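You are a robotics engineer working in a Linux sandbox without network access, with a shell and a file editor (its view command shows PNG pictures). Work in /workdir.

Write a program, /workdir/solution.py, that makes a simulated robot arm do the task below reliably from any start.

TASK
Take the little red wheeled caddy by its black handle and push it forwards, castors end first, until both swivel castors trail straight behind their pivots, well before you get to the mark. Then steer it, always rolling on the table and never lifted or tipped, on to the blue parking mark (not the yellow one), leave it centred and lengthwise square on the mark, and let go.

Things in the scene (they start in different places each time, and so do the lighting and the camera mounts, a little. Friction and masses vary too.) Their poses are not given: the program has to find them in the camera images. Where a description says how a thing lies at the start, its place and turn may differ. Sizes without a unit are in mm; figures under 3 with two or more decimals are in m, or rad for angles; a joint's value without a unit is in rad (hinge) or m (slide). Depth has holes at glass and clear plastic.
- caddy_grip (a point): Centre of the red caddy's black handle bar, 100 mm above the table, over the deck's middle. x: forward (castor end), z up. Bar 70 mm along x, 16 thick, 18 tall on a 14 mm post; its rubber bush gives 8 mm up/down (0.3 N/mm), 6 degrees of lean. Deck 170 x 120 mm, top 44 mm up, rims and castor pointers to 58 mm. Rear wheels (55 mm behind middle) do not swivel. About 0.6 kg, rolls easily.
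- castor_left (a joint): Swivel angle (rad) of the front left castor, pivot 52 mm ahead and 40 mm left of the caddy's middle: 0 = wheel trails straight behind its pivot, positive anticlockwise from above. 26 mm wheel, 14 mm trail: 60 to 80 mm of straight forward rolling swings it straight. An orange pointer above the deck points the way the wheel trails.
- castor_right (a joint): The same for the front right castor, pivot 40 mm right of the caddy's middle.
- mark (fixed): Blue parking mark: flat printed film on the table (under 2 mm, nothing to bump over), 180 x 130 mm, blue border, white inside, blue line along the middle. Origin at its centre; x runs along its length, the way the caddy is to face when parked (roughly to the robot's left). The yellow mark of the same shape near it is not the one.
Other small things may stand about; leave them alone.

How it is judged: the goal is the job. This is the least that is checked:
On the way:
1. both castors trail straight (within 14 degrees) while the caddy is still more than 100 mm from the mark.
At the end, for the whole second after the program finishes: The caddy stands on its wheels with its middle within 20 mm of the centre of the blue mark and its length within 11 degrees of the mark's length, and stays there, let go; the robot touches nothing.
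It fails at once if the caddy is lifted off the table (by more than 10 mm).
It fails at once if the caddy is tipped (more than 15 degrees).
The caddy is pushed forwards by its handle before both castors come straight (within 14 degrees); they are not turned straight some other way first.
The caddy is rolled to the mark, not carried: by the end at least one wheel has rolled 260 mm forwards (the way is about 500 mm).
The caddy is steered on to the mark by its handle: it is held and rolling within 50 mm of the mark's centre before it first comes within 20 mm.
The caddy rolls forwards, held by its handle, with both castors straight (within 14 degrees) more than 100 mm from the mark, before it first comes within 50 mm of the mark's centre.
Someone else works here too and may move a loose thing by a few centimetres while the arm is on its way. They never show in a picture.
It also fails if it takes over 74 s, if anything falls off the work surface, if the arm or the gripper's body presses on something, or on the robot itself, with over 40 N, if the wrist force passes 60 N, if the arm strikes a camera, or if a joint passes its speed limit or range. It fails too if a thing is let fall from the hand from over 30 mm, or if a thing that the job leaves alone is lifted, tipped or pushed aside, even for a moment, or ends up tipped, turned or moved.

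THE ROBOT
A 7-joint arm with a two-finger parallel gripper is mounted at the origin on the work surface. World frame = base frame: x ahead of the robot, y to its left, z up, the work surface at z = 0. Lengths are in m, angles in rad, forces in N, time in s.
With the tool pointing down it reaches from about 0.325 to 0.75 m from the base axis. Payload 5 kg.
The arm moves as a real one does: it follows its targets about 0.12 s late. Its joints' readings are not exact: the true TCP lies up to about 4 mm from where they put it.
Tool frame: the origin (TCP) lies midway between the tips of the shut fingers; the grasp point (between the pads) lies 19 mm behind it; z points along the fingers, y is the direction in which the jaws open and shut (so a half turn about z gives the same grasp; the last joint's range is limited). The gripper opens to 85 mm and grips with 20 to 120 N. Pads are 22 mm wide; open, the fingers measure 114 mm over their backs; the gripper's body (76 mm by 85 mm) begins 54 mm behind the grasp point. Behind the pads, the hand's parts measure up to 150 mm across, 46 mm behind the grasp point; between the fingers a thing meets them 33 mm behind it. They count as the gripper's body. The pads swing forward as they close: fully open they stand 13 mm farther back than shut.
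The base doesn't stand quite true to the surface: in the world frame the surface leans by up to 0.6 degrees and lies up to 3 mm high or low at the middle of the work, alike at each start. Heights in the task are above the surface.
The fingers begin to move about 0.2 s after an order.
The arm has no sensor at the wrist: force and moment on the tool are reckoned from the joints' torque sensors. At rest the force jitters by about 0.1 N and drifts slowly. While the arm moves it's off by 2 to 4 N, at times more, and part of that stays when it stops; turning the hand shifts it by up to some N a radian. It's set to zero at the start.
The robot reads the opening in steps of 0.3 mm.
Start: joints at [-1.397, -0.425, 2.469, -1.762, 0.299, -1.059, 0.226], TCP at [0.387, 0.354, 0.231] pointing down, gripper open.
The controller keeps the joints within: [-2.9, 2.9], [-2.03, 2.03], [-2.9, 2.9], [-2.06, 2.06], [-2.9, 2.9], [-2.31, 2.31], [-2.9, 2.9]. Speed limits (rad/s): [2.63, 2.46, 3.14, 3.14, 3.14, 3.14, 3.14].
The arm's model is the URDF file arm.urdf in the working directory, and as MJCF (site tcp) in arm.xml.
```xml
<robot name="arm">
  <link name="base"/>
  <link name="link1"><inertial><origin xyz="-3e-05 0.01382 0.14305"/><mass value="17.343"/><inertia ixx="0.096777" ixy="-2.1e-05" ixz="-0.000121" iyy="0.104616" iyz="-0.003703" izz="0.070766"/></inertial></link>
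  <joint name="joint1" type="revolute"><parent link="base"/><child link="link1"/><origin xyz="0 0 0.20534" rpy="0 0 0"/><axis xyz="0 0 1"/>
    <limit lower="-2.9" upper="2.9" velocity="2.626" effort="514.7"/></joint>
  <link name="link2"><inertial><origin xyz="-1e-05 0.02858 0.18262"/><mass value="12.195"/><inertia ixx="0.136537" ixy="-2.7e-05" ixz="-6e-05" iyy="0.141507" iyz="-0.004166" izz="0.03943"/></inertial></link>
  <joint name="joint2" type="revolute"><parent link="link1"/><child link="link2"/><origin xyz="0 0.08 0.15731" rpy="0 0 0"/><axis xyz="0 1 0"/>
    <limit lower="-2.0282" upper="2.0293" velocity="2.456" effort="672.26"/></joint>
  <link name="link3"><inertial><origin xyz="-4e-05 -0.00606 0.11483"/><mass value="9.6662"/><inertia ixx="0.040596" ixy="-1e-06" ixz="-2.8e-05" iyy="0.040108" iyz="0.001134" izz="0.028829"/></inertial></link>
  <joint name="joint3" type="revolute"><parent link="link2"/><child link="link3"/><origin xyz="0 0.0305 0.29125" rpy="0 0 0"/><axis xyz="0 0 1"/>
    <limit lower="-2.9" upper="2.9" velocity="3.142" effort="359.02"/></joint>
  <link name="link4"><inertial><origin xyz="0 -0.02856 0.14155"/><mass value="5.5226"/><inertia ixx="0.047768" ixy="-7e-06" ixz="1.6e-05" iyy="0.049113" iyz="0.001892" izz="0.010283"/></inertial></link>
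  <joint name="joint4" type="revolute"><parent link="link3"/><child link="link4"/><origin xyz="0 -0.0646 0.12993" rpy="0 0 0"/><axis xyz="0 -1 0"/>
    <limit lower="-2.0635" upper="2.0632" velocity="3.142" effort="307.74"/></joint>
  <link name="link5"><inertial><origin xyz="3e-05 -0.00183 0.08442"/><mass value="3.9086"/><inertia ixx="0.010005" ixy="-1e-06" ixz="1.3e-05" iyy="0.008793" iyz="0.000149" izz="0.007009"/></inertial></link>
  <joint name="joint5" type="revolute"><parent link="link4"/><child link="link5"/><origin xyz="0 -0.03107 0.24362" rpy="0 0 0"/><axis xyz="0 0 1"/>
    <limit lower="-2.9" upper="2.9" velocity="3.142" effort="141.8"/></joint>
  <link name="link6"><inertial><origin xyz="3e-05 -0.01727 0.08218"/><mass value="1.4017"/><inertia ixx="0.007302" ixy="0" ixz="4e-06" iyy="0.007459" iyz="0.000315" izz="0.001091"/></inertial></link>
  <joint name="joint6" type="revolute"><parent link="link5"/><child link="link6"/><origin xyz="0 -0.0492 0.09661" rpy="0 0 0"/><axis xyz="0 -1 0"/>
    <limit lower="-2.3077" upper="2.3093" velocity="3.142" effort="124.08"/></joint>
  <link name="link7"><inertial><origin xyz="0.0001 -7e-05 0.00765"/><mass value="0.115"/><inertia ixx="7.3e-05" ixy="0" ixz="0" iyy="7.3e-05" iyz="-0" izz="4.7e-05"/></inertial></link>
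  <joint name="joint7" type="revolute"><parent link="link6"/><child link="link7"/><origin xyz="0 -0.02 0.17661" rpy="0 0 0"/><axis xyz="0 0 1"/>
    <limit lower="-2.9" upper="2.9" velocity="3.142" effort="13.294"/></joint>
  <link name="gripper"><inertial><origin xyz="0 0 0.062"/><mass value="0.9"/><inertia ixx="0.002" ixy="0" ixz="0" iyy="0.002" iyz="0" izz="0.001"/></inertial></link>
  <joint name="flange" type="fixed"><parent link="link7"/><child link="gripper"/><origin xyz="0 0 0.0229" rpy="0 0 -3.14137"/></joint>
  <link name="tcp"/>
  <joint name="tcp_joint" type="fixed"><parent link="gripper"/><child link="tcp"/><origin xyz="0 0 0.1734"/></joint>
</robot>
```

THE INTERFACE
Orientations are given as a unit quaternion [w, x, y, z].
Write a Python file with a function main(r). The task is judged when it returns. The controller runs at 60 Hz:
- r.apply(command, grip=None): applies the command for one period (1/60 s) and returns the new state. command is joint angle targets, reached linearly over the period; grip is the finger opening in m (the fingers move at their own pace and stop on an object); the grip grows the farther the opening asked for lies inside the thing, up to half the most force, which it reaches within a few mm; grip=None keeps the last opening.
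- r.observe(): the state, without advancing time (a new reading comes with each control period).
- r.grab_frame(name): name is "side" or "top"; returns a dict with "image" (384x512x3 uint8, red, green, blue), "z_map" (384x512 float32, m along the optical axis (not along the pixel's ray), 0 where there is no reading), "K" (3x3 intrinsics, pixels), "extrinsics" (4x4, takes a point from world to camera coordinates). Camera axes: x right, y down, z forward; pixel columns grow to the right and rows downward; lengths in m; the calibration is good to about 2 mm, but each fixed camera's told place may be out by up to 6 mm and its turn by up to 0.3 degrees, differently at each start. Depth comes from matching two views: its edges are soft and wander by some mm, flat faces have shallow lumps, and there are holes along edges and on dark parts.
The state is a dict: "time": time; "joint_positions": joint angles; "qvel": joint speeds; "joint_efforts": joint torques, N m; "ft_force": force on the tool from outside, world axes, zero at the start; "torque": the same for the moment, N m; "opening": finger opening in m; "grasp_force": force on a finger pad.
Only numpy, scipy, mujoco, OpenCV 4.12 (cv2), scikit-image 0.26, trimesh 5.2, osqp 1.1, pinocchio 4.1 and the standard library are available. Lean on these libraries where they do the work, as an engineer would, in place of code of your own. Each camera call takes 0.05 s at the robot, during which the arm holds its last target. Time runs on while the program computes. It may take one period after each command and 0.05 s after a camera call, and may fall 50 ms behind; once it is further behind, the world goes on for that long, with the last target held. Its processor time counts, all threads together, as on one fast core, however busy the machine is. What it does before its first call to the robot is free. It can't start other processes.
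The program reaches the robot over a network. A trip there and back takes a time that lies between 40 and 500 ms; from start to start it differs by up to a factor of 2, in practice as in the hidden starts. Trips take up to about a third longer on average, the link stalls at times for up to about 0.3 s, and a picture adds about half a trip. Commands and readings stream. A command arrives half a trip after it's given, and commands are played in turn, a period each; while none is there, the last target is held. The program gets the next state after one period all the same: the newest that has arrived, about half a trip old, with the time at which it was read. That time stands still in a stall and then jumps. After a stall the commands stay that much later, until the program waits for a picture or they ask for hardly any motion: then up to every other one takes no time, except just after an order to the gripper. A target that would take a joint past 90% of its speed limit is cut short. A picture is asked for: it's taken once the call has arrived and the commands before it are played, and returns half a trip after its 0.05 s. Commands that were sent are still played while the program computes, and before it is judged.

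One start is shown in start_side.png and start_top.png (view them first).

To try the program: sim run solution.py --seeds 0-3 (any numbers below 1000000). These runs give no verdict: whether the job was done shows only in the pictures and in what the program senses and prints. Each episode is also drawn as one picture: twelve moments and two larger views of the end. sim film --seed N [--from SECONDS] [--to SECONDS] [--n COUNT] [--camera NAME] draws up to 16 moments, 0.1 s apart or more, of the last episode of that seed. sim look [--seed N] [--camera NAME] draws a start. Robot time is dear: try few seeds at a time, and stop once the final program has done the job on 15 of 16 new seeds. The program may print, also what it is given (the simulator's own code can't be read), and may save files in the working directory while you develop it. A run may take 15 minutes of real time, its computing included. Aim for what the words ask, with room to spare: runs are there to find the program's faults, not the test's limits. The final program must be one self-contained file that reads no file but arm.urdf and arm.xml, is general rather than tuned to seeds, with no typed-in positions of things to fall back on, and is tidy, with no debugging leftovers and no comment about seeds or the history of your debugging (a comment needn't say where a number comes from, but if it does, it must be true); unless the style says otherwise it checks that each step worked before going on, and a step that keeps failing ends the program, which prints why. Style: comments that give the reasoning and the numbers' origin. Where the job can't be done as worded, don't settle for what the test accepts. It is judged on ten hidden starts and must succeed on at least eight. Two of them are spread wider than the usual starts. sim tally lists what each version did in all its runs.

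View /workdir/start_side.png

View /workdir/start_top.png

```bash
cd /workdir; ls -la; cat arm.xml; sim --help; nproc
```

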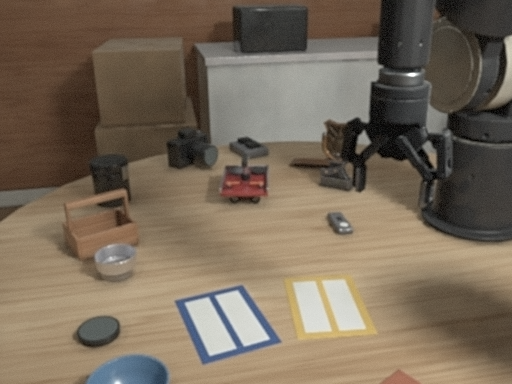

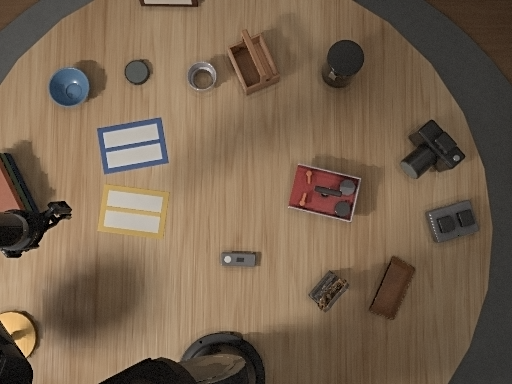

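```text
total 556
drwxr-xr-x  3 agent agent   4096 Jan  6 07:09 .
drwxr-xr-x 23 root  root    4096 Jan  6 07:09 ..
-rw-r--r--  1 agent agent   3500 Jan  1  1970 arm.urdf
-rw-r--r--  1 agent agent   2433 Jan  1  1970 arm.xml
drwxr-xr-x  2 agent agent   4096 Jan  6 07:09 pics
-rw-r--r--  1 agent agent 281045 Jan  1  1970 start_side.png
-rw-r--r--  1 agent agent 263743 Jan  1  1970 start_top.png
<mujoco model="arm">
  <compiler angle="radian" eulerseq="XYZ"/>
  <worldbody>
    <body name="link1" pos="0 0 0.20534" euler="0 0 0">
      <joint name="joint1" axis="0 0 1" range="-2.9 2.9" armature="33.1"/>
      <inertial pos="-3e-05 0.01382 0.14305" mass="17.343" fullinertia="0.096777 0.104616 0.070766 -2.1e-05 -0.000121 -0.003703"/>
      <body name="link2" pos="0 0.08 0.15731" euler="0 0 0">
        <joint name="joint2" axis="0 1 0" range="-2.0282 2.0293" armature="62.4"/>
        <inertial pos="-1e-05 0.02858 0.18262" mass="12.195" fullinertia="0.136537 0.141507 0.03943 -2.7e-05 -6e-05 -0.004166"/>
        <body name="link3" pos="0 0.0305 0.29125" euler="0 0 0">
          <joint name="joint3" axis="0 0 1" range="-2.9 2.9" armature="11.3"/>
          <inertial pos="-4e-05 -0.00606 0.11483" mass="9.6662" fullinertia="0.040596 0.040108 0.028829 -1e-06 -2.8e-05 0.001134"/>
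          <body name="link4" pos="0 -0.0646 0.12993" euler="0 0 0">
            <joint name="joint4" axis="0 -1 0" range="-2.0635 2.0632" armature="5.47"/>
            <inertial pos="0 -0.02856 0.14155" mass="5.5226" fullinertia="0.047768 0.049113 0.010283 -7e-06 1.6e-05 0.001892"/>
            <body name="link5" pos="0 -0.03107 0.24362" euler="0 0 0">
              <joint name="joint5" axis="0 0 1" range="-2.9 2.9" armature="1.16"/>
              <inertial pos="3e-05 -0.00183 0.08442" mass="3.9086" fullinertia="0.010005 0.008793 0.007009 -1e-06 1.3e-05 0.000149"/>
              <body name="link6" pos="0 -0.0492 0.09661" euler="0 0 0">
                <joint name="joint6" axis="0 -1 0" range="-2.3077 2.3093" armature="1.11"/>
                <inertial pos="3e-05 -0.01727 0.08218" mass="1.4017" fullinertia="0.007302 0.007459 0.001091 0 4e-06 0.000315"/>
                <body name="link7" pos="0 -0.02 0.17661" euler="0 0 0">
                  <joint name="joint7" axis="0 0 1" range="-2.9 2.9" armature="0.0716"/>
                  <inertial pos="0.0001 -7e-05 0.00765" mass="0.115" fullinertia="7.3e-05 7.3e-05 4.7e-05 0 0 -0"/>
                  <body name="gripper" pos="0 0 0.0229" euler="0 0 -3.14137">
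                    <inertial pos="0 0 0.062" mass="0.9" diaginertia="0.002 0.002 0.001"/>
                    <site name="tcp" pos="0 0 0.1734"/>
                  </body>
                </body>
              </body>
            </body>
          </body>
        </body>
      </body>
    </body>
  </worldbody>
</mujoco>usage: sim [-h] {run,look,film,tally} ...

positional arguments:
  {run,look,film,tally}

options:
  -h, --help            show this help message and exit
4
```

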